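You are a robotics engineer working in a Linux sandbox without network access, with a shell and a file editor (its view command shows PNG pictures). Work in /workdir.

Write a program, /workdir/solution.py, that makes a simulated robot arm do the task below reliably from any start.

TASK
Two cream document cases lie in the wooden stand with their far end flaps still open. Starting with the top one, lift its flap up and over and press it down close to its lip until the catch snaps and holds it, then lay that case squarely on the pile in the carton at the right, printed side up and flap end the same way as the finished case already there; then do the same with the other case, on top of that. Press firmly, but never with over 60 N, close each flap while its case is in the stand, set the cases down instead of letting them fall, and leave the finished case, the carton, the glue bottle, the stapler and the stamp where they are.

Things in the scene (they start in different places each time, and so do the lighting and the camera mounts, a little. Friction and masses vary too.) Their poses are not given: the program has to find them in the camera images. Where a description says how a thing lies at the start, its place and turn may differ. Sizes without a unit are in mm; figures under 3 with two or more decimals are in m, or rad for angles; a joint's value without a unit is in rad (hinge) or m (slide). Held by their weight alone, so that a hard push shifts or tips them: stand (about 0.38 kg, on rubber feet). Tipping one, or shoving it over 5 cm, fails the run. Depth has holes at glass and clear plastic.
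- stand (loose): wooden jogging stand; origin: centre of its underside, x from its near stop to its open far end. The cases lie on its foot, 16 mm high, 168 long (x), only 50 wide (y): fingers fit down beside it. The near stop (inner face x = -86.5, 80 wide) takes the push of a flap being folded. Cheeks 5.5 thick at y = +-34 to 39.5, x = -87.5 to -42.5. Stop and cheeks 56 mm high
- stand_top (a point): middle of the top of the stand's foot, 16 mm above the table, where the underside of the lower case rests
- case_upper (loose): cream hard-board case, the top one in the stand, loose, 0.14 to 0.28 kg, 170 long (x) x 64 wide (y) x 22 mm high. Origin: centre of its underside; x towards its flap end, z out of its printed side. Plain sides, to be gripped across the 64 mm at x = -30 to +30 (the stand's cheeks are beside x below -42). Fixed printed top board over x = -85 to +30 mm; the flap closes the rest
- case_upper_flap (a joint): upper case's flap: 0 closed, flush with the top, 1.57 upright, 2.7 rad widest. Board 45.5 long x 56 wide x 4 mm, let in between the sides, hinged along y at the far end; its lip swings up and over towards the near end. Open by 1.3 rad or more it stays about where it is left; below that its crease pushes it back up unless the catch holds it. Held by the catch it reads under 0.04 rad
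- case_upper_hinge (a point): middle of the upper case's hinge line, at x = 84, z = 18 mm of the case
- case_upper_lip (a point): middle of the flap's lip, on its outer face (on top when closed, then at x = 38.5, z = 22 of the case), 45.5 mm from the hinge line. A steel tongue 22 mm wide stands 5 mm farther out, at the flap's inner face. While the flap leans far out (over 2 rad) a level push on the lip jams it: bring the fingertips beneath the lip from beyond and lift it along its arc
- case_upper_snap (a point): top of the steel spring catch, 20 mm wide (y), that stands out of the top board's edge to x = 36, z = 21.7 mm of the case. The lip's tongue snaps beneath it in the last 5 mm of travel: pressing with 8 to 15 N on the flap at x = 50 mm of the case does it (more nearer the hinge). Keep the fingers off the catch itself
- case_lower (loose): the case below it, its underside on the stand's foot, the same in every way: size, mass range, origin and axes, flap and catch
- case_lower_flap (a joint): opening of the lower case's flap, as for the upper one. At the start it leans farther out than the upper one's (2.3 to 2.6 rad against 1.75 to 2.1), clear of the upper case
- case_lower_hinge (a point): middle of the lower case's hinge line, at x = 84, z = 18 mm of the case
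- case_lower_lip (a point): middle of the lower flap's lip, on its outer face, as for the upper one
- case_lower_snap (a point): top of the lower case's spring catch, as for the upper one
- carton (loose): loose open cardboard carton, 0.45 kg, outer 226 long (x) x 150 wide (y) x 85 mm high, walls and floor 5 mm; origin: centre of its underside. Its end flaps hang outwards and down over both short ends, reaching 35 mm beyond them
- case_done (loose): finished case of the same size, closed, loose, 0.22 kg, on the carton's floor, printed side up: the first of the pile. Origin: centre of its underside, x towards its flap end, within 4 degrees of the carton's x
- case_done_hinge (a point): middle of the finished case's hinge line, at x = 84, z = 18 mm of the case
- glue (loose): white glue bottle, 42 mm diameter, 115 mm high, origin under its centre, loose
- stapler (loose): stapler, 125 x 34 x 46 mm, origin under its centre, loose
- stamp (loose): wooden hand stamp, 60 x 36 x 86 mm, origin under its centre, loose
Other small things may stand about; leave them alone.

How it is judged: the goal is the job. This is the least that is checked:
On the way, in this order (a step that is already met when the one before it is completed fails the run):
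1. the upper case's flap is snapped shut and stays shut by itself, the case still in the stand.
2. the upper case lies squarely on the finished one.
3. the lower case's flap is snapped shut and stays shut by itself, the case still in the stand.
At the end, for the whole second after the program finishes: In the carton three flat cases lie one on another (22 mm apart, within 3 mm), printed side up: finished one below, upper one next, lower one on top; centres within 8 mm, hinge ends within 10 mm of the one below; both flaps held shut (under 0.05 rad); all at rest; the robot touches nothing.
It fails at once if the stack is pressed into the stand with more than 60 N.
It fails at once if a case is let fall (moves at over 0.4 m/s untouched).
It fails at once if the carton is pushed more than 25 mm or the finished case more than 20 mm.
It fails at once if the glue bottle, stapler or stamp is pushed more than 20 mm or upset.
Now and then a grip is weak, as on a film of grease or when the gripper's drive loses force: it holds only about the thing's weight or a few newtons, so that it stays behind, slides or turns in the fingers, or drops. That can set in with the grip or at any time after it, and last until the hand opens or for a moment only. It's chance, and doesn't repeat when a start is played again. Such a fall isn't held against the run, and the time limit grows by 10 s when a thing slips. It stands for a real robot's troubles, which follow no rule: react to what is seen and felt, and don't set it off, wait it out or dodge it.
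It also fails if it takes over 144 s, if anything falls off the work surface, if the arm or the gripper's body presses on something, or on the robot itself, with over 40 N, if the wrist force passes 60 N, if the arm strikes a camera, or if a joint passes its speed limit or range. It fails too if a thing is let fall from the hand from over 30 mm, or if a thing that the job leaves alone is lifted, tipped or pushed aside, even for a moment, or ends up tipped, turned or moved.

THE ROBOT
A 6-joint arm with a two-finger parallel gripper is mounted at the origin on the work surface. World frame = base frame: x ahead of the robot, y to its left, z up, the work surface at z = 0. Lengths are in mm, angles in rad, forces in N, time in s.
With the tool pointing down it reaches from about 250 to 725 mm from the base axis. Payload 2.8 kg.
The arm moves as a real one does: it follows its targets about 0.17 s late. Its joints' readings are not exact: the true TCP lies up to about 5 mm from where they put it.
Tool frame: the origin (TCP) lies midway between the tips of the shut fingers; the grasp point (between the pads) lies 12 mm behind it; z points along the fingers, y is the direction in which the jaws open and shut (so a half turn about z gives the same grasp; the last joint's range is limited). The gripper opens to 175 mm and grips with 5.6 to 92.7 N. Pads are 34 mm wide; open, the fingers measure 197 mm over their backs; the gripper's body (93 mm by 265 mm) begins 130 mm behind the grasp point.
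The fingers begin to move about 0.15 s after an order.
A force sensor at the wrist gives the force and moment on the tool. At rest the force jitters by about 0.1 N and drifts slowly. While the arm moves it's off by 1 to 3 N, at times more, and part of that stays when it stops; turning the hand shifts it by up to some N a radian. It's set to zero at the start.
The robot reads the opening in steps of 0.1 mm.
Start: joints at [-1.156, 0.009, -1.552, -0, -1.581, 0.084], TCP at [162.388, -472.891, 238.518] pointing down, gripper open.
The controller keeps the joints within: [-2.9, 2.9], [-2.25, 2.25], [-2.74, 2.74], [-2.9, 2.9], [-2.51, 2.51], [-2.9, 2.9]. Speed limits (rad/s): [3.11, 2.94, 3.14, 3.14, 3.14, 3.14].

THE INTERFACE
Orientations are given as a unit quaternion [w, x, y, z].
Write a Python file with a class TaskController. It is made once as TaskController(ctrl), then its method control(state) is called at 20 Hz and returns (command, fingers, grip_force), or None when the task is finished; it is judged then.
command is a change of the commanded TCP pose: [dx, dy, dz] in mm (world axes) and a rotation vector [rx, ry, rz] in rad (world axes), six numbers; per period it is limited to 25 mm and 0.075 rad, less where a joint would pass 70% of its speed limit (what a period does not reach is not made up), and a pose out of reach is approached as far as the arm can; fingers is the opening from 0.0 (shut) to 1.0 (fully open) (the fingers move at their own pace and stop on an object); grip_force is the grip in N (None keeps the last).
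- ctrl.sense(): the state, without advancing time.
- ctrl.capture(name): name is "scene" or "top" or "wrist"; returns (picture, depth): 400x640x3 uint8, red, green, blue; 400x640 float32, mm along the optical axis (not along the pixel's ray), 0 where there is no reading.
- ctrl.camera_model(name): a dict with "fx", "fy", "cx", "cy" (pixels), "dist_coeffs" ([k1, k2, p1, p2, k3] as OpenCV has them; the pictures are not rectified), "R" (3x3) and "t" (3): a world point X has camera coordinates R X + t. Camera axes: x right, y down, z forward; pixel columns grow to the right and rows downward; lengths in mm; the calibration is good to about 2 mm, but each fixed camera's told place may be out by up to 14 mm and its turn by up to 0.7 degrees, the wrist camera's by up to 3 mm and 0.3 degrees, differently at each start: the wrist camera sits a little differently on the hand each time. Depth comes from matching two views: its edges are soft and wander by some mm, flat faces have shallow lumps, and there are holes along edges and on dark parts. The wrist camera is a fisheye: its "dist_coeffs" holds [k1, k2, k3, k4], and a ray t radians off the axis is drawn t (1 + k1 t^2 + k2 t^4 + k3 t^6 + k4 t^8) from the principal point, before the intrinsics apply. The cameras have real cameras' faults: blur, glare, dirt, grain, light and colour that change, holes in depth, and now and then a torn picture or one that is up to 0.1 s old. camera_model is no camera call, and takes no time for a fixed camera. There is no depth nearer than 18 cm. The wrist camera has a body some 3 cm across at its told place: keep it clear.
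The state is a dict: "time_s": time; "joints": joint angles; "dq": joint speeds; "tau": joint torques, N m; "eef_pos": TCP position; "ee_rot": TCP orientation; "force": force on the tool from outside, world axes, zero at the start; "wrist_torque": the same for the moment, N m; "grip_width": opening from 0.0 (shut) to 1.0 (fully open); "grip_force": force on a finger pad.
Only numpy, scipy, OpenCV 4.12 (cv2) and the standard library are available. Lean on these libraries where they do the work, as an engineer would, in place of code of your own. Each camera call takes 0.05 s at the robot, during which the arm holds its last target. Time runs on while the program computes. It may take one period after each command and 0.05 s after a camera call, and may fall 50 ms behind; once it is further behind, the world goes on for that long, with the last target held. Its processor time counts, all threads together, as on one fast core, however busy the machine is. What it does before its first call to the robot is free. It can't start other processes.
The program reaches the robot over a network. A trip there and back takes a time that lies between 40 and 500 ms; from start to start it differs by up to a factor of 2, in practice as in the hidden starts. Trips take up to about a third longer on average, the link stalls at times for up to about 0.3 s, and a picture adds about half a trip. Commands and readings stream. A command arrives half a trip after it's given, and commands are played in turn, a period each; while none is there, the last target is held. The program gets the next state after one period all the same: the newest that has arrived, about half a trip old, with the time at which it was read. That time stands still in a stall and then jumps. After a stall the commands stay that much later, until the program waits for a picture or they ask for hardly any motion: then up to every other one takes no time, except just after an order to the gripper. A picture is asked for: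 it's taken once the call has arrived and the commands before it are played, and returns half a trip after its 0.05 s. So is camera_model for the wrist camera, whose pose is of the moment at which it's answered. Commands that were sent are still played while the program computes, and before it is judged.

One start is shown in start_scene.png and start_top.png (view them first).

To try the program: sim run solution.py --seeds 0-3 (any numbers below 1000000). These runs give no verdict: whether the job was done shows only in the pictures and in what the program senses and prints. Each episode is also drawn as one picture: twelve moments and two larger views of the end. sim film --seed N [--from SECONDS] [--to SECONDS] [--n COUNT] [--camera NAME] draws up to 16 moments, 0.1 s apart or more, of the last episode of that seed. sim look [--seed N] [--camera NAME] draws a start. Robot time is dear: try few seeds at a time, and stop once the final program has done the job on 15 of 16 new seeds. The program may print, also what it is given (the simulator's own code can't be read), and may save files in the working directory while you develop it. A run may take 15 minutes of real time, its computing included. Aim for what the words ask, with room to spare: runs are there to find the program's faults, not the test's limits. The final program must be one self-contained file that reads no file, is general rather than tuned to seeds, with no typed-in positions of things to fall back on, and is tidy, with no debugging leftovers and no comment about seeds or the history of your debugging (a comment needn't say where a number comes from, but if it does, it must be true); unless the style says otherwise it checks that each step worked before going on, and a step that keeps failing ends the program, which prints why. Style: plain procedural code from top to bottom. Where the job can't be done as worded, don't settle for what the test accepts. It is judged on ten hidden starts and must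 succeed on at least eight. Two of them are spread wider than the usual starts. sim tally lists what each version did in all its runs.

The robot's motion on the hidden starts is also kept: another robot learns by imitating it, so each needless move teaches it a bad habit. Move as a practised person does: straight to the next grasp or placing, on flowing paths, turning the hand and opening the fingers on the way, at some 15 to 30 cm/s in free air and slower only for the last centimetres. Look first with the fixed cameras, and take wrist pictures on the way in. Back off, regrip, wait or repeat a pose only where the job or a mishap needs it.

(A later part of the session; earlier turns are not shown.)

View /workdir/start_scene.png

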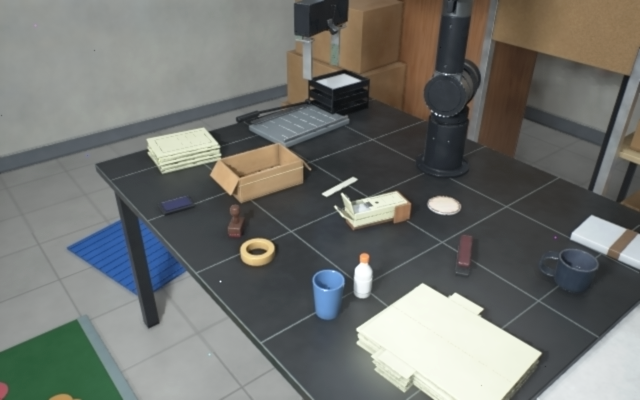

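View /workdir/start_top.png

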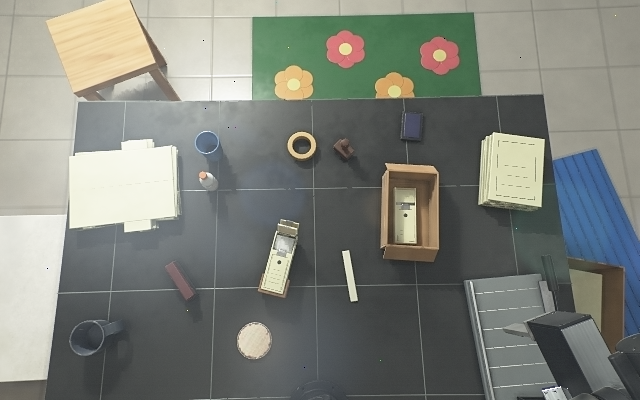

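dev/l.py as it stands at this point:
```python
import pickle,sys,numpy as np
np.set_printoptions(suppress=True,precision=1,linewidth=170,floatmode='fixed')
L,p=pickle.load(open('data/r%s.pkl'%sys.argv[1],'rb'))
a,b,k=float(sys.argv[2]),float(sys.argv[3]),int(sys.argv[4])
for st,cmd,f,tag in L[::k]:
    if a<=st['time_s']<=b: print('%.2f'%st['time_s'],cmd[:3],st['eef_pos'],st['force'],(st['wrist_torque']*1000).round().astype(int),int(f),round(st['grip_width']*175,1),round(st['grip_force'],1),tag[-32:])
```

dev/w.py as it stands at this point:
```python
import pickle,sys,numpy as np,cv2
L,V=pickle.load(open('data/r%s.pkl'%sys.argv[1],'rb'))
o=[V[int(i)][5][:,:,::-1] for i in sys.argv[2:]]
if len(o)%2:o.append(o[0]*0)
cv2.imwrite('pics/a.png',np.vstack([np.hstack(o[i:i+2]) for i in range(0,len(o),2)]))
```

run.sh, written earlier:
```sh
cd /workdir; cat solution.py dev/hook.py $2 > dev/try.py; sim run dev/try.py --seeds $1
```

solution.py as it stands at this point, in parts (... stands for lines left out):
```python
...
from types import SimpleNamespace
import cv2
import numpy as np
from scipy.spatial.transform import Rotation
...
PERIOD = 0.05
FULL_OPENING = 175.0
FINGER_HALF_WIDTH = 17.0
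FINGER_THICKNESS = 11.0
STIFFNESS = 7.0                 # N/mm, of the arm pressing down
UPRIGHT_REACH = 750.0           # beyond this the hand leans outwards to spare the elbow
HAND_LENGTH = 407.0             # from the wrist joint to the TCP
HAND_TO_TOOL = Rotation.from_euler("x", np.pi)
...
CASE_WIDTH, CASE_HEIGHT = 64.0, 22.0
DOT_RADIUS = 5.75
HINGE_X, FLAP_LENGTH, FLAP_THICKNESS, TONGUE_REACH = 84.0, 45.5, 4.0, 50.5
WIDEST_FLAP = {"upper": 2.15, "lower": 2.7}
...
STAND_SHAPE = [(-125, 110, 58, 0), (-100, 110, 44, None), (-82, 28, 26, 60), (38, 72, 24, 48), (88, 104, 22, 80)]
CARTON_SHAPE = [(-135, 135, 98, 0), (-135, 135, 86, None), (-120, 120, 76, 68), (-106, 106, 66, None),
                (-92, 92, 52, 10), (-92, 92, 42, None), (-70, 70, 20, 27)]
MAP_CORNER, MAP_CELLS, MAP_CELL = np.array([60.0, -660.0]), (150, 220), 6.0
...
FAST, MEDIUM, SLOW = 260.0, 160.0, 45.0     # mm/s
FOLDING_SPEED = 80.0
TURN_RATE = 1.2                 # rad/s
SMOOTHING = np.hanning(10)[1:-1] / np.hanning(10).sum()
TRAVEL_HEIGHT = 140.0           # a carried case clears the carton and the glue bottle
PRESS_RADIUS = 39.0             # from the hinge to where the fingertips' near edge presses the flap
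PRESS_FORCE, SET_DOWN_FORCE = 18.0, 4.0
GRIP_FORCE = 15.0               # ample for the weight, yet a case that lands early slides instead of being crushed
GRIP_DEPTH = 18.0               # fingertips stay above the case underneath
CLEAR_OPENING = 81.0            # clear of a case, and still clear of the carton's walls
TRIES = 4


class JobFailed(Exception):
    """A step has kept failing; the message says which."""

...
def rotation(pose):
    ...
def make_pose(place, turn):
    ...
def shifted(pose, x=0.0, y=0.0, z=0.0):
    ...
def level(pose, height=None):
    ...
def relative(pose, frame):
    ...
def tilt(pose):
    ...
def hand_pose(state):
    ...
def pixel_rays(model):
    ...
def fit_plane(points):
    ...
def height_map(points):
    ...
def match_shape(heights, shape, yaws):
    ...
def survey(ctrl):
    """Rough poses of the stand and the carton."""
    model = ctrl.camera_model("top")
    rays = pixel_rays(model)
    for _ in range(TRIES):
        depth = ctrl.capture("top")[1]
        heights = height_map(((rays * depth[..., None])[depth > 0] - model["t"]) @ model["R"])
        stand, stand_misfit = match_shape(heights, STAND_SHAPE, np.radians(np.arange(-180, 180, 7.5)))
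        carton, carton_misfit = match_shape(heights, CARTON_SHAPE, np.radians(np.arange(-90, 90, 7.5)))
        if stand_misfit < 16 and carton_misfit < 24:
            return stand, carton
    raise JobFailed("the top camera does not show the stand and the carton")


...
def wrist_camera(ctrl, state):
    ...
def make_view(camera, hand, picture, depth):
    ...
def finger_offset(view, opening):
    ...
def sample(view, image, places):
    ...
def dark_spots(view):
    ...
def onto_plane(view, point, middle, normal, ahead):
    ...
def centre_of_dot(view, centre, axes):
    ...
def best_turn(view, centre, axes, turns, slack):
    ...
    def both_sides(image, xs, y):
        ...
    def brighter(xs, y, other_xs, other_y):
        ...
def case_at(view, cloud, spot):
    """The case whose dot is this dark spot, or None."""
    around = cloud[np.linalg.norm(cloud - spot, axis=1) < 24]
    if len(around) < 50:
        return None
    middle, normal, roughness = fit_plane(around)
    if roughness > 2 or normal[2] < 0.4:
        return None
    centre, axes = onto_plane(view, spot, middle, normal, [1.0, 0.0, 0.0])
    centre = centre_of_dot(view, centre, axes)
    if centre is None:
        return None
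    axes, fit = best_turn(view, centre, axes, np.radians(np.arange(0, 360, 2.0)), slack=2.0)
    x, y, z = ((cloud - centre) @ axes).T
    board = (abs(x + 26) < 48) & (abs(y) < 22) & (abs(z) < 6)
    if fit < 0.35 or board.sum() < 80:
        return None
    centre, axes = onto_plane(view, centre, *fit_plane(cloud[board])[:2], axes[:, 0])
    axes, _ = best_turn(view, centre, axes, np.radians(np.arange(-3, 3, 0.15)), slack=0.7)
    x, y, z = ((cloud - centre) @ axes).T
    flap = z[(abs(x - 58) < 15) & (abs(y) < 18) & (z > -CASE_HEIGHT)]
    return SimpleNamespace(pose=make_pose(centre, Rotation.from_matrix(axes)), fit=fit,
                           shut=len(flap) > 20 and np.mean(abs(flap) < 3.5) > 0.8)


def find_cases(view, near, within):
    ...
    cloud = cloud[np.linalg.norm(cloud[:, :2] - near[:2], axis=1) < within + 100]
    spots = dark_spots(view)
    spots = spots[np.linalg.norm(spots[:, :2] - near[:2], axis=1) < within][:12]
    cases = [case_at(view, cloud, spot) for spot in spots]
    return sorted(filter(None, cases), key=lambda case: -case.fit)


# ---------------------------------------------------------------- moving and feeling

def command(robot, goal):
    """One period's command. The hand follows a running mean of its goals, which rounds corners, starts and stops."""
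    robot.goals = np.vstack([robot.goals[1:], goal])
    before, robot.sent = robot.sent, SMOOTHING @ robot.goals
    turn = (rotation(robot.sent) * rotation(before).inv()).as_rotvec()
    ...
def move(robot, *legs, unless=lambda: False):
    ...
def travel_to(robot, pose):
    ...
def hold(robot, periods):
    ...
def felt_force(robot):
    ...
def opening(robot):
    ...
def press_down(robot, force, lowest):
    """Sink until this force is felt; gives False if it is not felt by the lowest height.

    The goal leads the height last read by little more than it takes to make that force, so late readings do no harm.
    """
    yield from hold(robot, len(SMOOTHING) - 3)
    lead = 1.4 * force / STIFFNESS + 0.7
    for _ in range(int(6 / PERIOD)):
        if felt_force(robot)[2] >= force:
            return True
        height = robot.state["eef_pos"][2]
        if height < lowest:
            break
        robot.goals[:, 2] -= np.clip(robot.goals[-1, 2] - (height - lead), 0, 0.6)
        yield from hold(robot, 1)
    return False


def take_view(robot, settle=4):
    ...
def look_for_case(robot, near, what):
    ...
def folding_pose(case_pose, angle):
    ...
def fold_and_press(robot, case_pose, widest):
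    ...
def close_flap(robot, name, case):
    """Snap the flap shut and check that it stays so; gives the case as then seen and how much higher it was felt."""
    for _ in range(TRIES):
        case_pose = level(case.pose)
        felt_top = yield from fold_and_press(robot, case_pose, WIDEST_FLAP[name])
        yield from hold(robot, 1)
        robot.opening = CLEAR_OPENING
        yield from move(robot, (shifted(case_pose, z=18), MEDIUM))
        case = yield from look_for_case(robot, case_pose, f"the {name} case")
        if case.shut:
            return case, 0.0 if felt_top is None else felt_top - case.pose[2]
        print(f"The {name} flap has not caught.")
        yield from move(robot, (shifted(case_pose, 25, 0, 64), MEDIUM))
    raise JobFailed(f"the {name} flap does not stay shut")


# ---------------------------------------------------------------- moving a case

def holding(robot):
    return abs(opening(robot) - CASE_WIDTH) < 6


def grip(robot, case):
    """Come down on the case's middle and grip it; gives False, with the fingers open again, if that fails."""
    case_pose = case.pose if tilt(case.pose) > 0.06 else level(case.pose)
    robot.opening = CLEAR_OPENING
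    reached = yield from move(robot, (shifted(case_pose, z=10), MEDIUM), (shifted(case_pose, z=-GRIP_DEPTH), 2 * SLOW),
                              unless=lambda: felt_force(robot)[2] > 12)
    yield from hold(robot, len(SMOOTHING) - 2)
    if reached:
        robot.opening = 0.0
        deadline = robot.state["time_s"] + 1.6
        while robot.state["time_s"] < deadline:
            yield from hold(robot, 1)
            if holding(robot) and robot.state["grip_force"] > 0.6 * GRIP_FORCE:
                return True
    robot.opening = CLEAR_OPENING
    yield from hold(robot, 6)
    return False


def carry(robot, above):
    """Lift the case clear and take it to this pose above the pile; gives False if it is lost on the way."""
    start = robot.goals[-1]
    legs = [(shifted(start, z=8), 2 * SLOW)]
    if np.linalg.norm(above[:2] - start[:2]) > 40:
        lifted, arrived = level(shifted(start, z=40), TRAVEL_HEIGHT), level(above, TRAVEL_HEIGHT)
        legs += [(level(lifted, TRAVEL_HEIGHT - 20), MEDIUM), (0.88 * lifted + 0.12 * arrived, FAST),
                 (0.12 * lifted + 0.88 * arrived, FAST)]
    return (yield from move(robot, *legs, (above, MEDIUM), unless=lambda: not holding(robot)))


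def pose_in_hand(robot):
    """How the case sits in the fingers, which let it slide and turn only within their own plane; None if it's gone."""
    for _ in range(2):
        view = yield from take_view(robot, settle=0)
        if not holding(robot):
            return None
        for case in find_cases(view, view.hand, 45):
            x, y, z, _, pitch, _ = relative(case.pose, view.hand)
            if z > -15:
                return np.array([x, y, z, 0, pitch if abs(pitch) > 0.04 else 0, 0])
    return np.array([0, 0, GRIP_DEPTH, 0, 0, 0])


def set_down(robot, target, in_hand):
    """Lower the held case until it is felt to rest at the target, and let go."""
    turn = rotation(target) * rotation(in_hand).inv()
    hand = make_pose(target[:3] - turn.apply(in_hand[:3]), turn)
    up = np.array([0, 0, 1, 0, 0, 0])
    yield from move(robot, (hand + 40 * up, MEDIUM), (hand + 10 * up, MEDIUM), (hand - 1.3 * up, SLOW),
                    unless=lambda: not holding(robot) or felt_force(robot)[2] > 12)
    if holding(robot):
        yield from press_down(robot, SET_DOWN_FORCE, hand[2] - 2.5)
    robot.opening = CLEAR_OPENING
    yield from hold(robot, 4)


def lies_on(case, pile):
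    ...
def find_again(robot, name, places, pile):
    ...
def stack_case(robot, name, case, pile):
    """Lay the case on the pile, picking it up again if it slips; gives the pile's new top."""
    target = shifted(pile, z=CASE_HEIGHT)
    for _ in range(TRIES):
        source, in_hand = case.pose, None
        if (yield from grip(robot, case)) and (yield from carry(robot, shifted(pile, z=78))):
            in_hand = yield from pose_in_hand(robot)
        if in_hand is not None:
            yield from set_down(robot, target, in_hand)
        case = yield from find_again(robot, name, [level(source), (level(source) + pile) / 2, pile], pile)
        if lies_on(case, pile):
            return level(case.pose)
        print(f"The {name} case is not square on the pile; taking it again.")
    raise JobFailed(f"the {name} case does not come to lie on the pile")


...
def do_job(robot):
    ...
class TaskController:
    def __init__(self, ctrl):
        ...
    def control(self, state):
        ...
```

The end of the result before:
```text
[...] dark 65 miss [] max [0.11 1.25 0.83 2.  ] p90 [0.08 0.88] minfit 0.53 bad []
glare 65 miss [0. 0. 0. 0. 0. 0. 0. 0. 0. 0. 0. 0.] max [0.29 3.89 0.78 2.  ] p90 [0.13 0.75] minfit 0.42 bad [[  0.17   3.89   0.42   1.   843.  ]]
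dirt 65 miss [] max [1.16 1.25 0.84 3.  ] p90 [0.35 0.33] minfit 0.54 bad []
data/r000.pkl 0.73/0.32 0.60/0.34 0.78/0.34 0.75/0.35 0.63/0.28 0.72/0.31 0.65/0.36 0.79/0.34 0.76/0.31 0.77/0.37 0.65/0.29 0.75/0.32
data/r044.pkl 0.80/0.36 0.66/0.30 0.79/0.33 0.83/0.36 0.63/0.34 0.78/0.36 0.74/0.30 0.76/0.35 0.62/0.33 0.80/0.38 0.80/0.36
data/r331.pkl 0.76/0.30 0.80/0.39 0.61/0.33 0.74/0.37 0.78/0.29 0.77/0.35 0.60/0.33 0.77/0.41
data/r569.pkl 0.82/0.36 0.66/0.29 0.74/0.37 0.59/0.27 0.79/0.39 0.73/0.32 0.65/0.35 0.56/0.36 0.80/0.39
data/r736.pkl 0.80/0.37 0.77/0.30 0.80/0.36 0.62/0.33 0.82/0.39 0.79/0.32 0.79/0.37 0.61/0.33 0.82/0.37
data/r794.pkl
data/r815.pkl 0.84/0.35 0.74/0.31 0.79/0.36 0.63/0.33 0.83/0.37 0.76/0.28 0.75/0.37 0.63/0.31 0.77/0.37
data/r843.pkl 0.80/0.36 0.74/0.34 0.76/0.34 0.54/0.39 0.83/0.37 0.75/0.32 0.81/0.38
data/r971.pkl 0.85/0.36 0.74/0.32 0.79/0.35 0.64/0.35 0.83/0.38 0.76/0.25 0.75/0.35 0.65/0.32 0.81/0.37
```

```bash
cd /workdir; cat > dev/room.py <<'E'
import sys,glob,pickle;sys.path.insert(0,'.')
from solution import *
rays=None;o=[]
for f in sorted(glob.glob('data/r*.pkl')):
    L,V=pickle.load(open(f,'rb'));r=[]
    for i,(t,m,ax,eye,hand,im,z) in enumerate(V[1:]):
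        if rays is None: rays=pixel_rays(m)
        v=make_view(SimpleNamespace(model=m,rays=rays,axes=ax,eye=eye),hand,im,z)
        c=find_cases(v,hand,30)
        if c and c[0].shut and hand[2]-c[0].pose[2]>40:
            c=c[0];P=v.points[v.points[...,2]<hand[2]-30];x,y,z=rotation(c.pose).inv().apply(P-c.pose[:3]).T
            s=(abs(x)<20)&(z>-14)
            print(f,i+1,'z%.0f'%c.pose[2],np.histogram(abs(y[s]),np.arange(32,73,3))[0])
E
python dev/room.py
```

```text
data/r000.pkl 5 z58 [26  0  0  1  1  2  3  3  1  1  1  1  0]
data/r000.pkl 7 z47 [ 32   0   0   0   3  15   3   3   6   6   3  82 258]
data/r000.pkl 10 z46 [ 24   0   5   7   2   3   6   3   1   6   7  67 254]
data/r000.pkl 11 z19 [60  0  0  0  2  6  2  3  1 10  3  7  4]
data/r000.pkl 13 z69 [  8   0   0   0   7   6   1   1   2   5   1  13 186]
data/r044.pkl 5 z58 [20  0  0  2  5  1  1  2  2  1  5  1  2]
data/r044.pkl 7 z47 [ 23   0   0   0   3   4   8   8  11  92 146  20  11]
data/r044.pkl 11 z65 [ 18   2   0   3   1   2   2   1   3   6 146 140  33]
data/r044.pkl 12 z69 [ 12   0   0   0   3   1   2   4   9  14 144  28  14]
data/r331.pkl 4 z46 [ 38   0   0   0   0   2   3   0   0  11 195  55  19]
data/r331.pkl 8 z68 [ 17   0   0   0   0   1   1   3   3   6 127  47  15]
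data/r569.pkl 5 z48 [ 18   0   0   0   0   3   5  15  14 235  25  13   6]
data/r569.pkl 9 z70 [ 27   0   0   0   8   4   1  10   7 133  28  13   2]
data/r736.pkl 5 z49 [ 27   0   0   0   1   2   2   1   0   8   7 106 209]
data/r736.pkl 9 z71 [ 19   0   0   0   4   2   5   0   4   3   5  48 161]
data/r815.pkl 5 z47 [ 48   0   0   0   0   5   2   5   9   8 115 169  20]
data/r815.pkl 9 z69 [24  0  0  0  3  2  5  6  8  5 77 91 18]
data/r843.pkl 4 z16 [ 71   0   0   0   0   0   0   0   0   0   0 259 216]
data/r843.pkl 5 z24 [ 55   0   0   0   2   5   7   6   4   6  17 240  67]
data/r843.pkl 8 z23 [ 70   0   0   0   7  10   6   6   3   8  11 190 129]
data/r971.pkl 5 z46 [ 25   0   0   0   5   7   4   6   8  61 142  20  16]
data/r971.pkl 9 z68 [  5   0   0   0   2   4   0   2   2  12 110  32  14]
```

```bash
cd /workdir; python - <<'E'
s=open('solution.py').read()
def rep(a,b,n=1):
    global s
    assert s.count(a)>=1,a
    s=s.replace(a,b)
rep("CLEAR_OPENING = 81.0 ","CLEAR_OPENING = 77.0 ")
rep("TRIES = 4","HOVER = 15.0                    # a case that slips from this height above the pile stays between the fingers\nTRIES = 4")
rep("Rotation.from_matrix(axes)), fit=fit,","Rotation.from_matrix(axes)), fit=fit, view=view,")
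rep('''# ---------------------------------------------------------------- moving and feeling''','''def room_beside(case):
    """How far below the case's top the open fingers can go on both sides of its middle."""
    points = case.view.points[case.view.points[..., 2] < case.view.hand[2] - 30]
    x, y, z = rotation(case.pose).inv().apply(points - case.pose[:3]).T
    beside = (abs(x) < FINGER_HALF_WIDTH + 3) & (abs(abs(y) - (CLEAR_OPENING + FINGER_THICKNESS) / 2) < 6)
    strays = 50
    return -np.sort(z[beside])[-strays] if beside.sum() > strays else np.inf


# ---------------------------------------------------------------- moving and feeling''')
a=s.index("def grip(robot, case):");b=s.index("def pose_in_hand")
s=s[:a]+'''def grip(robot, case):
    """Come down on the case's middle and grip it; gives False, with the fingers open again, if that fails."""
    case_pose = case.pose if tilt(case.pose) > 0.06 else level(case.pose)
    depth = min(GRIP_DEPTH, room_beside(case) - 2)
    if depth < 8:
        raise JobFailed("there is no room for the fingers beside the case")
    legs = [(shifted(case_pose, z=height), MEDIUM) for height in (70, 10) if case_pose[2] + height < robot.sent[2]]
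    yield from move(robot, *legs, (shifted(case_pose, z=-depth), 2 * SLOW))
    yield from hold(robot, len(SMOOTHING) - 2)
    robot.opening = 0.0
    deadline = robot.state["time_s"] + 1.6
    while robot.state["time_s"] < deadline:
        yield from hold(robot, 1)
        if holding(robot) and robot.state["grip_force"] > 0.6 * GRIP_FORCE:
            return True
    robot.opening = CLEAR_OPENING
    yield from hold(robot, 6)
    return False


def carry(robot, target):
    """Lift the case clear and bring it to hover over the target; gives False if it is lost on the way."""
    start, hover = robot.goals[-1], shifted(target, z=HOVER - GRIP_DEPTH)
    legs = [(shifted(start, z=8), 2 * SLOW)]
    if np.linalg.norm(hover[:2] - start[:2]) > 40:
        lifted, arrived = level(shifted(start, z=40), TRAVEL_HEIGHT), level(hover, TRAVEL_HEIGHT)
        legs += [(shifted(lifted, z=-20), MEDIUM), (0.88 * lifted + 0.12 * arrived, FAST),
                 (0.12 * lifted + 0.88 * arrived, FAST), (shifted(arrived, z=-30), FAST)]
    else:
        legs += [(level(start, hover[2] + 15), 2 * SLOW)]
    legs += [(shifted(hover, z=15), MEDIUM), (hover, 2 * SLOW)]
    return (yield from move(robot, *legs, unless=lambda: not holding(robot)))


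'''+s[b:]
a=s.index("    hand = make_pose(target[:3]");b=s.index("    robot.opening = CLEAR_OPENING\n    yield from hold(robot, 4)")
s=s[:a]+'''    hand = make_pose(target[:3] - turn.apply(in_hand[:3]) - [0, 0, 1.0], turn)
    yield from move(robot, (hand, SLOW))
    yield from press_down(robot, SET_DOWN_FORCE, hand[2] - 1.5)
'''+s[b:]
rep("carry(robot, shifted(pile, z=78))","carry(robot, target)")
open('solution.py','w').write(s)
E
cat > dev/plan.py <<'E'
PLAN={'736':[('t','pose_in_hand',6),('t','set_down',2)],'815':[('d',372,6),('d',330,6)],'569':[('d',150,1),('d',400,2)]}
E
sh dev/run.sh 3,5,6 "dev/inj.py dev/plan.py" | grep -v "shape\|fingers \["
```

```text
seed 3: ran (47.88 s, 0.75 s of it while the program computed)
  peaks (forces smoothed over 0.04 s; joint_speed as a share of its limit): {'wrist_N': 35.09, 'joint_speed': 0.24}
  printed:
    name 815
    3.7 v1 [ 571.3 -305.0   23.9   16.5    0.4    0.1] 0.84 shut; rel [  68.8   14.8 -116.8    1.5    0.4    0.2]
    6.6 v2 [429.0  61.3  58.9  -3.7   0.5   0.0] 0.74 open; rel [-51.0  10.7 -81.3  -3.6   0.5   0.0]
      press True z 57.0 goal 52.7 [-5.1 -0.2 19.7] 1.65s
    12.3 v3 [428.1  60.3  58.6  -4.3   0.6   0.0] 0.73 shut; [ 462.8   40.2   58.3 -116.2   -0.8    0.1] 0.37 open; rel [ -1.1  -0.6 -18.3  -0.5   0.6   0.1]
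      INJECT ('d', 372, 6) 15.9
    18.9 v5 [ 569.4 -306.3   46.4   29.6    0.2    0.2] 0.80 shut; rel [ -2.0  -0.8 -93.3  13.0   0.2   0.2]
      placed [-2.2 -0.7 23.7 13.1  0.2  0.2]
    The upper case is not square on the pile; taking it again.
    22.5 v6 [ 570.8 -305.8   59.3   16.3    0.2    0.5] 0.63 shut; rel [-0.1  0.1 16.3 -0.1  0.3  0.5]
      press True z 29.4 goal 27.4 [-0.8  3.7 13.4] 0.72s
    25.5 v7 [ 571.5 -304.8   46.3   16.4    0.4    0.5] 0.82 shut; rel [  0.1  -0.1 -93.4  -0.1   0.4   0.4]
      placed [ 0.2  0.1 23.6 -0.1  0.4  0.5]
    28.3 v8 [428.0  61.6  35.5  -3.8   0.3   0.3] 0.77 open; rel [ -45.3    1.8 -105.0    0.5    0.4    0.3]
      press True z 35.0 goal 30.8 [-4.2  0.2 22.3] 1.35s
    34.5 v9 [426.4  60.5  35.5  -3.2   0.6   0.2] 0.74 shut; rel [ -1.7  -0.9 -17.9   0.7   0.6   0.2]
      INJECT ('d', 330, 6) 37.9
    40.9 v11 [ 571.9 -309.4   46.2   15.7    0.3    0.4] 0.81 shut; [ 611.2 -317.5   45.7  -89.1    0.4    0.0] 0.40 open; rel [ -0.7  -4.5 -93.5  -0.8   0.3   0.4]
    42.2 v12 [ 571.9 -309.3   45.4   15.7    0.2    0.6] 0.81 shut; [ 611.3 -317.6   44.9  -96.9    0.2   -0.0] 0.38 open; rel [ -0.9  -4.3 -94.9  -0.8   0.2   0.6]
    44.3 v13 [ 569.4 -310.5   44.3   15.6    0.4    0.6] 0.87 shut; rel [  48.5 -194.9  -95.7    9.0    0.4    0.6]
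    46.3 v14 rel 
    Stopping: the lower case is nowhere to be seen printed side up.
seed 5: ran (51.33 s, 0.88 s of it while the program computed)
  peaks (forces smoothed over 0.04 s; joint_speed as a share of its limit): {'wrist_N': 28.51, 'joint_speed': 0.21}
  printed:
    name 569
    3.7 v1 [ 415.4 -167.6   25.0  -12.0    0.4   -0.0] 0.82 shut; rel [  64.7   -1.3 -115.6   -4.4    0.5   -0.0]
    6.7 v2 [488.9 246.5  59.0   3.1   0.5  -0.2] 0.68 open; rel [-51.1   3.8 -81.4   3.1   0.5  -0.2]
      press True z 56.5 goal 52.3 [-3.3 -1.3 19.1] 1.79s
    12.5 v3 [487.6 245.7  57.7   3.6   0.4   0.0] 0.74 shut; rel [ -1.5  -0.3 -19.1   0.6   0.4   0.1]
      INJECT ('d', 150, 1) 15.2
    17.0 v4 [459.8  34.6  18.3  11.4   0.4   0.7] 0.75 shut; [ 413.0 -167.6   23.4  -10.3    0.7   -0.4] 0.67 shut; rel [   9.3  147.0 -122.6   21.1    0.5    0.7]
    18.9 v5 [460.3  36.6  20.3  11.4   0.2   0.1] 0.77 shut; rel [   1.2    2.3 -119.9    0.1    0.2    0.1]
      placed [  1.7 209.0  -3.9  23.4   0.2   0.1]
    The upper case is not square on the pile; taking it again.
    23.9 v6 [ 414.8 -167.2   60.7  -12.4    0.4   -0.1] 0.51 shut; rel [-1.1  0.1 16.0 -0.5  0.5 -0.1]
      press True z 30.3 goal 29.2 [-1.9  0.7  9.7] 0.74s
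    26.9 v7 [ 415.7 -167.6   47.8  -12.4    0.4    0.2] 0.78 shut; rel [ -0.5   0.3 -92.0  -0.4   0.4   0.2]
      placed [ 0.3  0.0 23.5 -0.4  0.4  0.2]
    29.9 v8 [487.4 246.1  35.7   3.2   0.4  -0.1] 0.71 open; rel [ -45.2    0.8 -104.9   -0.3    0.5   -0.1]
      press True z 34.6 goal 30.4 [-3.6 -1.2 20.0] 1.46s
    36.1 v9 [486.3 245.2  35.1   3.7   0.4  -0.1] 0.69 shut; rel [ -1.2  -0.5 -18.4   0.5   0.4  -0.0]
      INJECT ('d', 400, 2) 39.9
    42.6 v11 [ 417.1 -169.3   69.6   -0.2    0.2    0.1] 0.78 shut; rel [  1.9  -1.2 -70.2  12.2   0.2   0.1]
      placed [ 1.7 -1.4 21.8 12.2  0.2  0.1]
    The lower case is not square on the pile; taking it again.
    46.1 v12 [ 415.3 -168.2   83.7  -11.2    0.2    0.3] 0.58 shut; rel [-0.3  0.1 15.8  1.3  0.3  0.3]
      press True z 52.6 goal 51.2 [-0.2  0.6  4.7] 1.41s
    49.8 v13 [ 416.1 -167.5   69.6  -12.7    0.3    0.1] 0.77 shut; rel [  0.3   0.3 -70.3  -0.3   0.3   0.1]
      placed [ 0.4  0.2 21.8 -0.3  0.3  0.1]
    Both cases are shut and stacked.
seed 6: ran (49.5 s, 0.74 s of it while the program computed)
  peaks (forces smoothed over 0.04 s; joint_speed as a share of its limit): {'wrist_N': 29.8, 'joint_speed': 0.19}
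  printed:
    name 736
    4.1 v1 [ 472.6 -189.2   25.8  -17.9    0.3    0.5] 0.79 shut; rel [  65.9    8.1 -114.6   -2.8    0.4    0.4]
    6.3 v2 [476.3 -36.2  60.1 -14.4   0.7   0.1] 0.77 open; rel [-48.2   8.6 -80.2   0.6   0.8   0.1]
      press True z 56.8 goal 52.6 [-3.6  0.6 19.5] 2.25s
    12.7 v3 [473.7 -36.7  59.7 -14.2   0.5   0.0] 0.81 shut; rel [ -2.6  -0.8 -18.4   0.3   0.5   0.0]
      INJECT ('t', 'pose_in_hand', 6) 15.9
    17.0 v4 [ 472.5 -191.0   43.1  -18.3    0.4    0.2] 0.71 shut; rel [-0.1 -1.7 -1.3 -0.4  0.5  0.2]
      press False z 44.4 goal 42.9 [ 1.6 -0.2 -0.9] 6.34s
    25.4 v5 [ 474.8 -182.2   47.2  -17.7    0.3    0.5] 0.79 shut; [477.7 -35.7  37.2 -14.4   0.4   0.3] 0.63 open; rel [ -0.0   5.7 -92.7   0.2   0.3   0.5]
      placed [-0.1  7.3 23.8  0.2  0.3  0.5]
    The upper case is not square on the pile; taking it again.
    28.9 v6 [ 472.3 -189.2   59.5  -18.6    0.5    0.3] 0.60 shut; rel [-0.4 -0.2 16.2 -0.7  0.5  0.3]
      press True z 30.1 goal 28.2 [-2.6  1.9 24.8] 0.85s
    32.2 v7 [ 473.0 -189.4   47.1  -17.8    0.5    0.3] 0.80 shut; [477.5 -35.7  37.3 -14.8   0.2  -0.3] 0.63 open; rel [  0.2  -0.0 -92.8   0.1   0.5   0.3]
      placed [ 0.4 -0.1 23.7  0.1  0.5  0.3]
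    34.2 v8 [475.5 -35.6  35.6 -15.0   0.5   0.0] 0.80 open; rel [ -43.7    1.9 -104.7   -0.8    0.6    0.0]
      press True z 34.9 goal 30.6 [-3.6  1.7 20.2] 1.55s
    40.7 v9 [472.4 -36.2  35.4 -14.1   0.5   0.2] 0.78 shut; rel [ -3.1  -0.9 -18.1   0.9   0.5   0.2]
    45.2 v10 [ 474.7 -189.9   84.8  -17.8    0.4    0.1] 0.62 shut; rel [ 1.4 -0.3 17.6 -0.0  0.5  0.1]
      INJECT ('t', 'set_down', 2) 44.3
      press True z 65.7 goal 50.5 [-1.1  1.8 13.4] 0.40s
    47.9 v11 [ 474.5 -190.2   69.0  -17.3    0.4    0.2] 0.78 shut; rel [  3.1  -0.1 -70.9   0.6   0.4   0.2]
      placed [ 1.6 -0.3 21.9  0.6  0.4  0.2]
    Both cases are shut and stacked.
seed 3 drawn, picture: /workdir/pics/film_28_3.png
seed 5 drawn, picture: /workdir/pics/film_28_5.png
seed 6 drawn, picture: /workdir/pics/film_28_6.png
3 run
```

```bash
cd /workdir; python dev/l.py 736 15.8 19 2; python dev/l.py 736 23 25 3; python dev/l.py 736 44 47 2; python dev/w.py 815 10 11 13 14
```

View /workdir/pics/a.png

```text
15.84 [ 472.6 -189.2   60.5] [ 474.9 -114.1  142.3] [-2.3 -0.6 -1.8] [  5 100 -54] 0 64.1 14.9 stack_case/carry/move
15.96 [ 472.6 -189.2   50.0] [ 473.4 -142.5  140.6] [-2.9 -0.7 -0.4] [-71 171 -40] 0 64.1 14.9 case/pose_in_hand/take_view/hold
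16.05 [ 472.6 -189.2   44.3] [ 472.6 -161.9  134.5] [-2.7 -1.1  0.1] [-159   94  -77] 0 64.1 14.9 case/pose_in_hand/take_view/hold
16.13 [ 472.6 -189.2   42.5] [ 473.4 -175.5  125.0] [-2.8 -1.8  0.4] [-202  113  -46] 0 64.1 14.9 case/pose_in_hand/take_view/hold
16.26 [ 472.7 -189.2   42.5] [ 474.0 -186.2  105.1] [-1.5 -1.5 -2.1] [-133  102  -32] 0 64.1 14.9 stack_case/set_down/move
17.05 [ 472.8 -188.9   43.1] [ 473.2 -189.5   44.4] [-4.6  0.3 13.5] [ 29 716 -49] 0 61.6 15.2 _down/press_down/press_down/hold
17.24 [ 473.0 -188.2   44.4] [ 473.4 -189.5   44.4] [-4.6  0.6 13.6] [ 46 756 -40] 0 61.6 15.3 _down/press_down/press_down/hold
17.34 [ 473.2 -187.7   45.5] [ 473.4 -189.5   44.4] [-4.6  0.6 13.5] [ 51 739 -32] 0 61.6 15.3 _down/press_down/press_down/hold
17.43 [ 473.2 -187.6   44.5] [ 473.4 -189.5   44.4] [-4.6  0.7 13.4] [ 44 757 -43] 0 61.6 15.3 _down/press_down/press_down/hold
17.54 [ 473.2 -187.6   43.3] [ 473.4 -189.5   44.4] [-4.6  0.6 13.5] [ 54 743 -34] 0 61.6 15.3 _down/press_down/press_down/hold
17.63 [ 473.2 -187.6   42.9] [ 473.4 -189.5   44.4] [-4.6  0.6 13.4] [ 52 741 -42] 0 61.6 15.3 _down/press_down/press_down/hold
17.73 [ 473.2 -187.6   42.9] [ 473.4 -189.5   44.4] [-4.6  0.6 13.4] [ 58 751 -42] 0 61.6 15.3 _down/press_down/press_down/hold
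17.83 [ 473.2 -187.6   42.9] [ 473.4 -189.5   44.4] [-4.6  0.6 13.4] [ 35 754 -59] 0 61.6 15.3 _down/press_down/press_down/hold
17.94 [ 473.2 -187.6   42.9] [ 473.4 -189.5   44.4] [-4.2  0.3 13.1] [  6 597  28] 0 61.6 15.1 _down/press_down/press_down/hold
18.03 [ 473.2 -187.6   42.9] [ 473.4 -189.5   44.4] [-3.6  0.3 12.8] [-55 452  30] 0 61.6 15.0 _down/press_down/press_down/hold
18.14 [ 473.2 -187.6   42.9] [ 473.4 -189.5   44.4] [-3.4  0.1 12.7] [-81 405  20] 0 61.6 14.9 _down/press_down/press_down/hold
18.23 [ 473.2 -187.6   42.9] [ 473.4 -189.5   44.4] [-3.4  0.2 12.7] [-92 394  39] 0 61.6 14.9 _down/press_down/press_down/hold
18.33 [ 473.2 -187.6   42.9] [ 473.4 -189.5   44.4] [-3.4  0.0 12.6] [-100  404   39] 0 61.6 14.9 _down/press_down/press_down/hold
18.44 [ 473.2 -187.6   42.9] [ 473.4 -189.5   44.4] [-3.4  0.1 12.7] [-105  390   43] 0 61.6 14.9 _down/press_down/press_down/hold
18.53 [ 473.2 -187.6   42.9] [ 473.4 -189.5   44.4] [-3.4  0.2 12.7] [-70 398  36] 0 61.6 14.9 _down/press_down/press_down/hold
18.64 [ 473.2 -187.6   42.9] [ 473.4 -189.5   44.4] [-3.4  0.2 12.7] [-91 386  34] 0 61.6 14.9 _down/press_down/press_down/hold
18.73 [ 473.2 -187.6   42.9] [ 473.4 -189.5   44.4] [-3.3  0.1 12.7] [-84 378  50] 0 61.6 14.9 _down/press_down/press_down/hold
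18.84 [ 473.2 -187.6   42.9] [ 473.4 -189.5   44.4] [-3.4  0.1 12.7] [-88 375  45] 0 61.6 14.9 _down/press_down/press_down/hold
18.93 [ 473.2 -187.6   42.9] [ 473.4 -189.5   44.4] [-3.4  0.0 12.6] [-91 378  39] 0 61.6 14.9 _down/press_down/press_down/hold
23.08 [ 473.2 -187.6   42.9] [ 473.4 -189.5   44.4] [-3.4  0.2 12.7] [-68 395  30] 0 61.6 14.9 _down/press_down/press_down/hold
23.23 [ 473.2 -187.6   42.9] [ 473.4 -189.5   44.4] [-3.3  0.1 12.7] [-108  378   28] 0 61.6 14.9 _down/press_down/press_down/hold
23.39 [ 473.2 -187.6   42.9] [ 473.4 -189.5   44.4] [-3.4  0.1 12.8] [-73 394  39] 77 61.6 14.9 stack_case/set_down/hold
23.53 [ 473.2 -187.6   42.9] [ 473.4 -189.5   44.4] [-3.3  0.1 12.7] [-102  394   54] 77 61.6 14.9 stack_case/set_down/hold
23.68 [ 473.2 -187.6   48.3] [ 473.4 -189.5   44.4] [-3.3  0.1 12.7] [-94 394  37] 77 61.6 14.9 k_case/find_again/travel_to/move
23.82 [ 473.2 -187.6   74.6] [ 473.4 -189.5   44.4] [-3.3  0.1 12.8] [-105  386   42] 77 61.6 14.9 k_case/find_again/travel_to/move
23.98 [ 473.2 -187.6  109.7] [ 473.4 -189.5   44.4] [-3.3  0.1 12.7] [-93 384  22] 77 61.6 14.9 k_case/find_again/travel_to/move
24.14 [ 473.2 -187.6  132.1] [ 473.5 -189.5   44.3] [-2.5 -1.2  4.0] [-118  124  -23] 77 75.5 2.0 k_case/find_again/take_view/hold
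24.29 [ 473.2 -187.6  139.4] [ 473.0 -189.2   44.5] [-0.4 -0.9  0.4] [ -72 -199  -57] 77 76.9 0.8 k_case/find_again/take_view/hold
24.42 [ 473.2 -187.6  140.0] [ 470.0 -187.5   55.2] [-3.1  0.3 -2.4] [ 22 145 -65] 77 77.0 0.0 k_case/find_again/take_view/hold
24.58 [ 473.2 -187.6  140.0] [ 472.6 -187.9   90.2] [-1.7  0.0  0.8] [ -3  57 -40] 77 77.0 0.0 k_case/find_again/take_view/hold
44.02 [ 473.0 -189.4   70.2] [ 473.7 -105.7  141.8] [-2.3 -3.1 -2.0] [-339   91  -48] 0 64.1 14.9 case/pose_in_hand/take_view/hold
44.11 [ 473.0 -189.4   66.7] [ 472.9 -112.2  141.2] [-2.6  2.0 -2.9] [242 151 -47] 0 64.1 14.9 case/pose_in_hand/take_view/hold
44.23 [ 473.0 -189.4   66.1] [ 473.2 -131.1  140.7] [-1.2  0.8 -2.1] [ 98  17 -28] 0 64.1 14.9 case/pose_in_hand/take_view/hold
45.21 [ 473.0 -189.4   65.8] [ 473.5 -189.2   67.1] [-2.0  0.2 -2.4] [  2  63 -45] 0 64.1 14.9 stack_case/set_down/move
45.32 [ 472.9 -189.3   64.0] [ 473.3 -189.3   66.8] [-2.0  0.0 -2.4] [-10  82 -29] 0 64.1 14.9 stack_case/set_down/move
45.42 [ 472.6 -189.2   60.5] [ 473.2 -189.3   66.6] [-2.0  0.2 -2.4] [ -7  76 -50] 0 64.1 14.9 stack_case/set_down/move
45.52 [ 472.2 -189.0   56.1] [ 473.2 -189.3   66.5] [-2.0  0.1 -2.3] [-22 106 -38] 0 64.1 14.9 _down/press_down/press_down/hold
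45.61 [ 472.0 -188.9   52.5] [ 473.1 -189.3   66.4] [-2.0  0.1 -2.3] [ -7  90 -50] 0 64.1 14.9 _down/press_down/press_down/hold
45.70 [ 471.8 -188.8   50.8] [ 473.1 -189.3   66.4] [-2.1  0.1 -2.3] [  2  93 -44] 0 64.1 14.9 _down/press_down/press_down/hold
45.82 [ 471.8 -188.8   50.5] [ 473.2 -189.4   66.3] [-2.2  0.1  0.4] [-10  77 -30] 0 64.9 0.0 _down/press_down/press_down/hold
45.92 [ 471.8 -188.8   50.5] [ 473.4 -189.5   65.7] [-3.1  2.0 11.1] [376 452 -45] 77 63.1 15.1 stack_case/set_down/hold
46.02 [ 471.8 -188.8   50.5] [ 473.8 -189.7   65.4] [-5.6  2.6 28.3] [ 715 1045  -71] 77 63.4 15.0 stack_case/set_down/hold
46.12 [ 471.8 -188.8   50.8] [ 474.7 -190.1   63.2] [-4.6  1.8 26.3] [ 464  608 -113] 77 63.8 15.0 k_case/find_again/travel_to/move
46.21 [ 471.8 -188.8   55.5] [ 475.1 -190.3   59.7] [-2.0  0.4 22.7] [  94   25 -190] 77 63.9 15.0 k_case/find_again/travel_to/move
46.32 [ 471.8 -188.8   69.8] [ 475.0 -190.2   56.3] [-1.6 -0.1 23.1] [  54 -167 -172] 77 63.9 15.0 k_case/find_again/travel_to/move
46.42 [ 471.8 -188.8   91.6] [ 475.0 -190.2   54.9] [-1.6 -0.0 23.9] [  38 -130 -192] 77 63.9 15.0 k_case/find_again/travel_to/move
46.52 [ 471.8 -188.8  112.7] [ 475.0 -190.2   54.5] [-2.0  0.2 23.8] [  76  -88 -219] 77 63.9 15.0 k_case/find_again/travel_to/move
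46.62 [ 471.8 -188.8  127.9] [ 472.7 -189.5   51.9] [-2.2  0.1  0.2] [ 17  62 -56] 77 73.9 0.0 k_case/find_again/take_view/hold
46.71 [ 471.8 -188.8  136.1] [ 471.7 -189.2   50.7] [-2.7 -0.1 -0.6] [  5 103 -46] 77 76.5 0.0 k_case/find_again/take_view/hold
46.82 [ 471.8 -188.8  139.4] [ 471.3 -189.0   50.8] [-1.8 -0.3 -1.6] [-31   9 -54] 77 77.0 0.0 k_case/find_again/take_view/hold
46.92 [ 471.8 -188.8  140.0] [ 469.0 -188.3   57.0] [-2.0  0.0 -3.3] [ 11 112 -52] 77 77.0 0.0 k_case/find_again/take_view/hold
```

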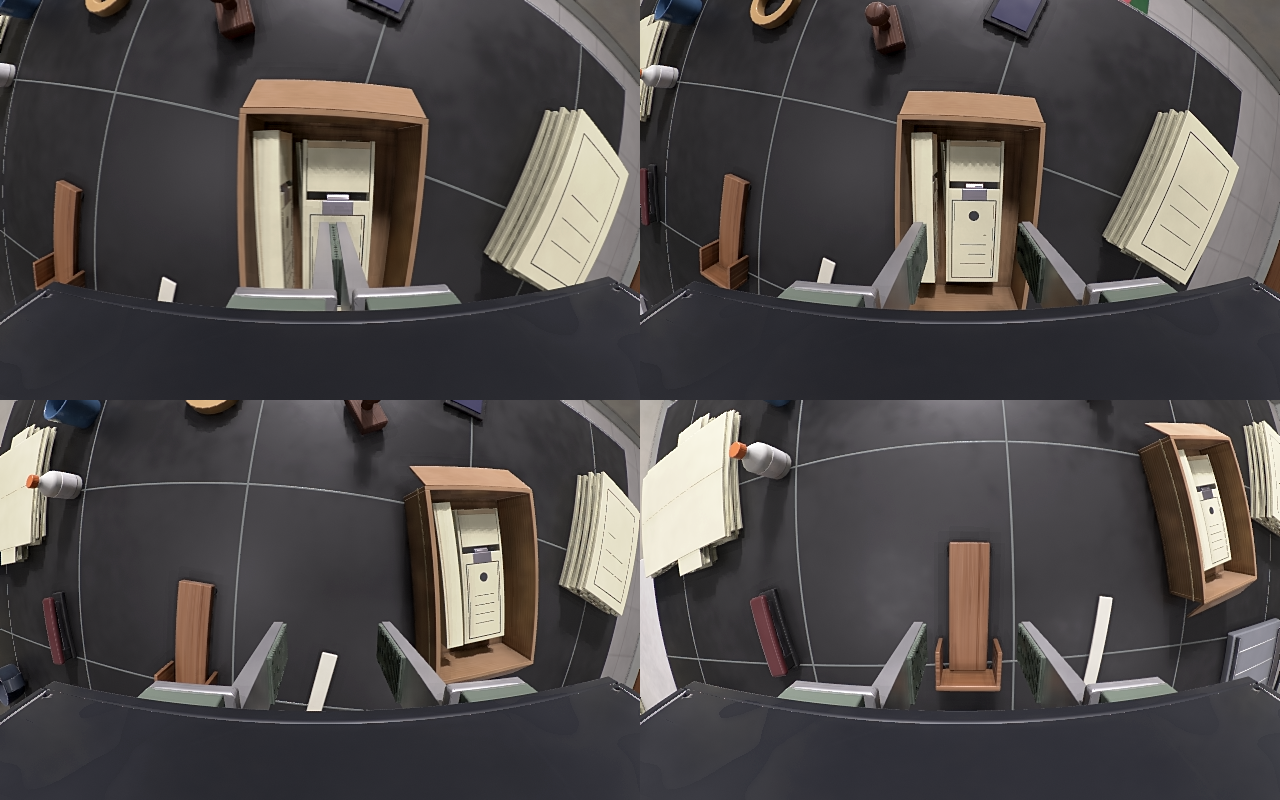

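```bash
cd /workdir; python - <<'E'
s=open('solution.py').read()
def rep(a,b,n=1):
    global s
    assert s.count(a)>=1,a
    s=s.replace(a,b)
rep("fit < 0.35","fit < 0.44")
rep("CASE_WIDTH) < 6","CASE_WIDTH) < 3")
rep("int(6 / PERIOD)","int(4 / PERIOD)")
rep("[0, 0, 1.0], turn)","[0, 0, 0.7], turn)")
rep("hand[2] - 1.5)","hand[2] - 2)")
rep("stand_misfit < 16 and carton_misfit < 24","stand_misfit < 18 and carton_misfit < 26")
a=s.index("def pose_in_hand");b=s.index("def set_down")
s=s[:a]+'''def pose_in_hand(robot):
    """How the hovering case sits in the fingers, between which it can slide and pitch; None if it has slipped out."""
    for _ in range(2):
        view = yield from take_view(robot, settle=0)
        if not holding(robot):
            return None
        cases = find_cases(view, view.hand, 45)
        if cases:
            x, y, z, _, pitch, _ = relative(cases[0].pose, view.hand)
            if z < GRIP_DEPTH - HOVER:
                return None
            return np.array([x, y, z, 0, pitch if abs(pitch) > 0.04 else 0, 0])
    return np.array([0, 0, GRIP_DEPTH, 0, 0, 0])


'''+s[b:]
open('solution.py','w').write(s)
E
rm -f pics/look_*; for i in $(seq 100 123); do sim look --seed $i --camera top; done > /tmp/l.txt; python - <<'E'
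import cv2,numpy as np
f=[l.split()[-1] for l in open('/tmp/l.txt') if 'picture' in l]
o=[cv2.imread(x)[110:340,170:490] for x in f];print(len(o))
cv2.imwrite('/workdir/pics/a.png',np.vstack([np.hstack(o[i:i+4]) for i in range(0,24,4)]))
E
```

View /workdir/pics/a.png

```text
24
```

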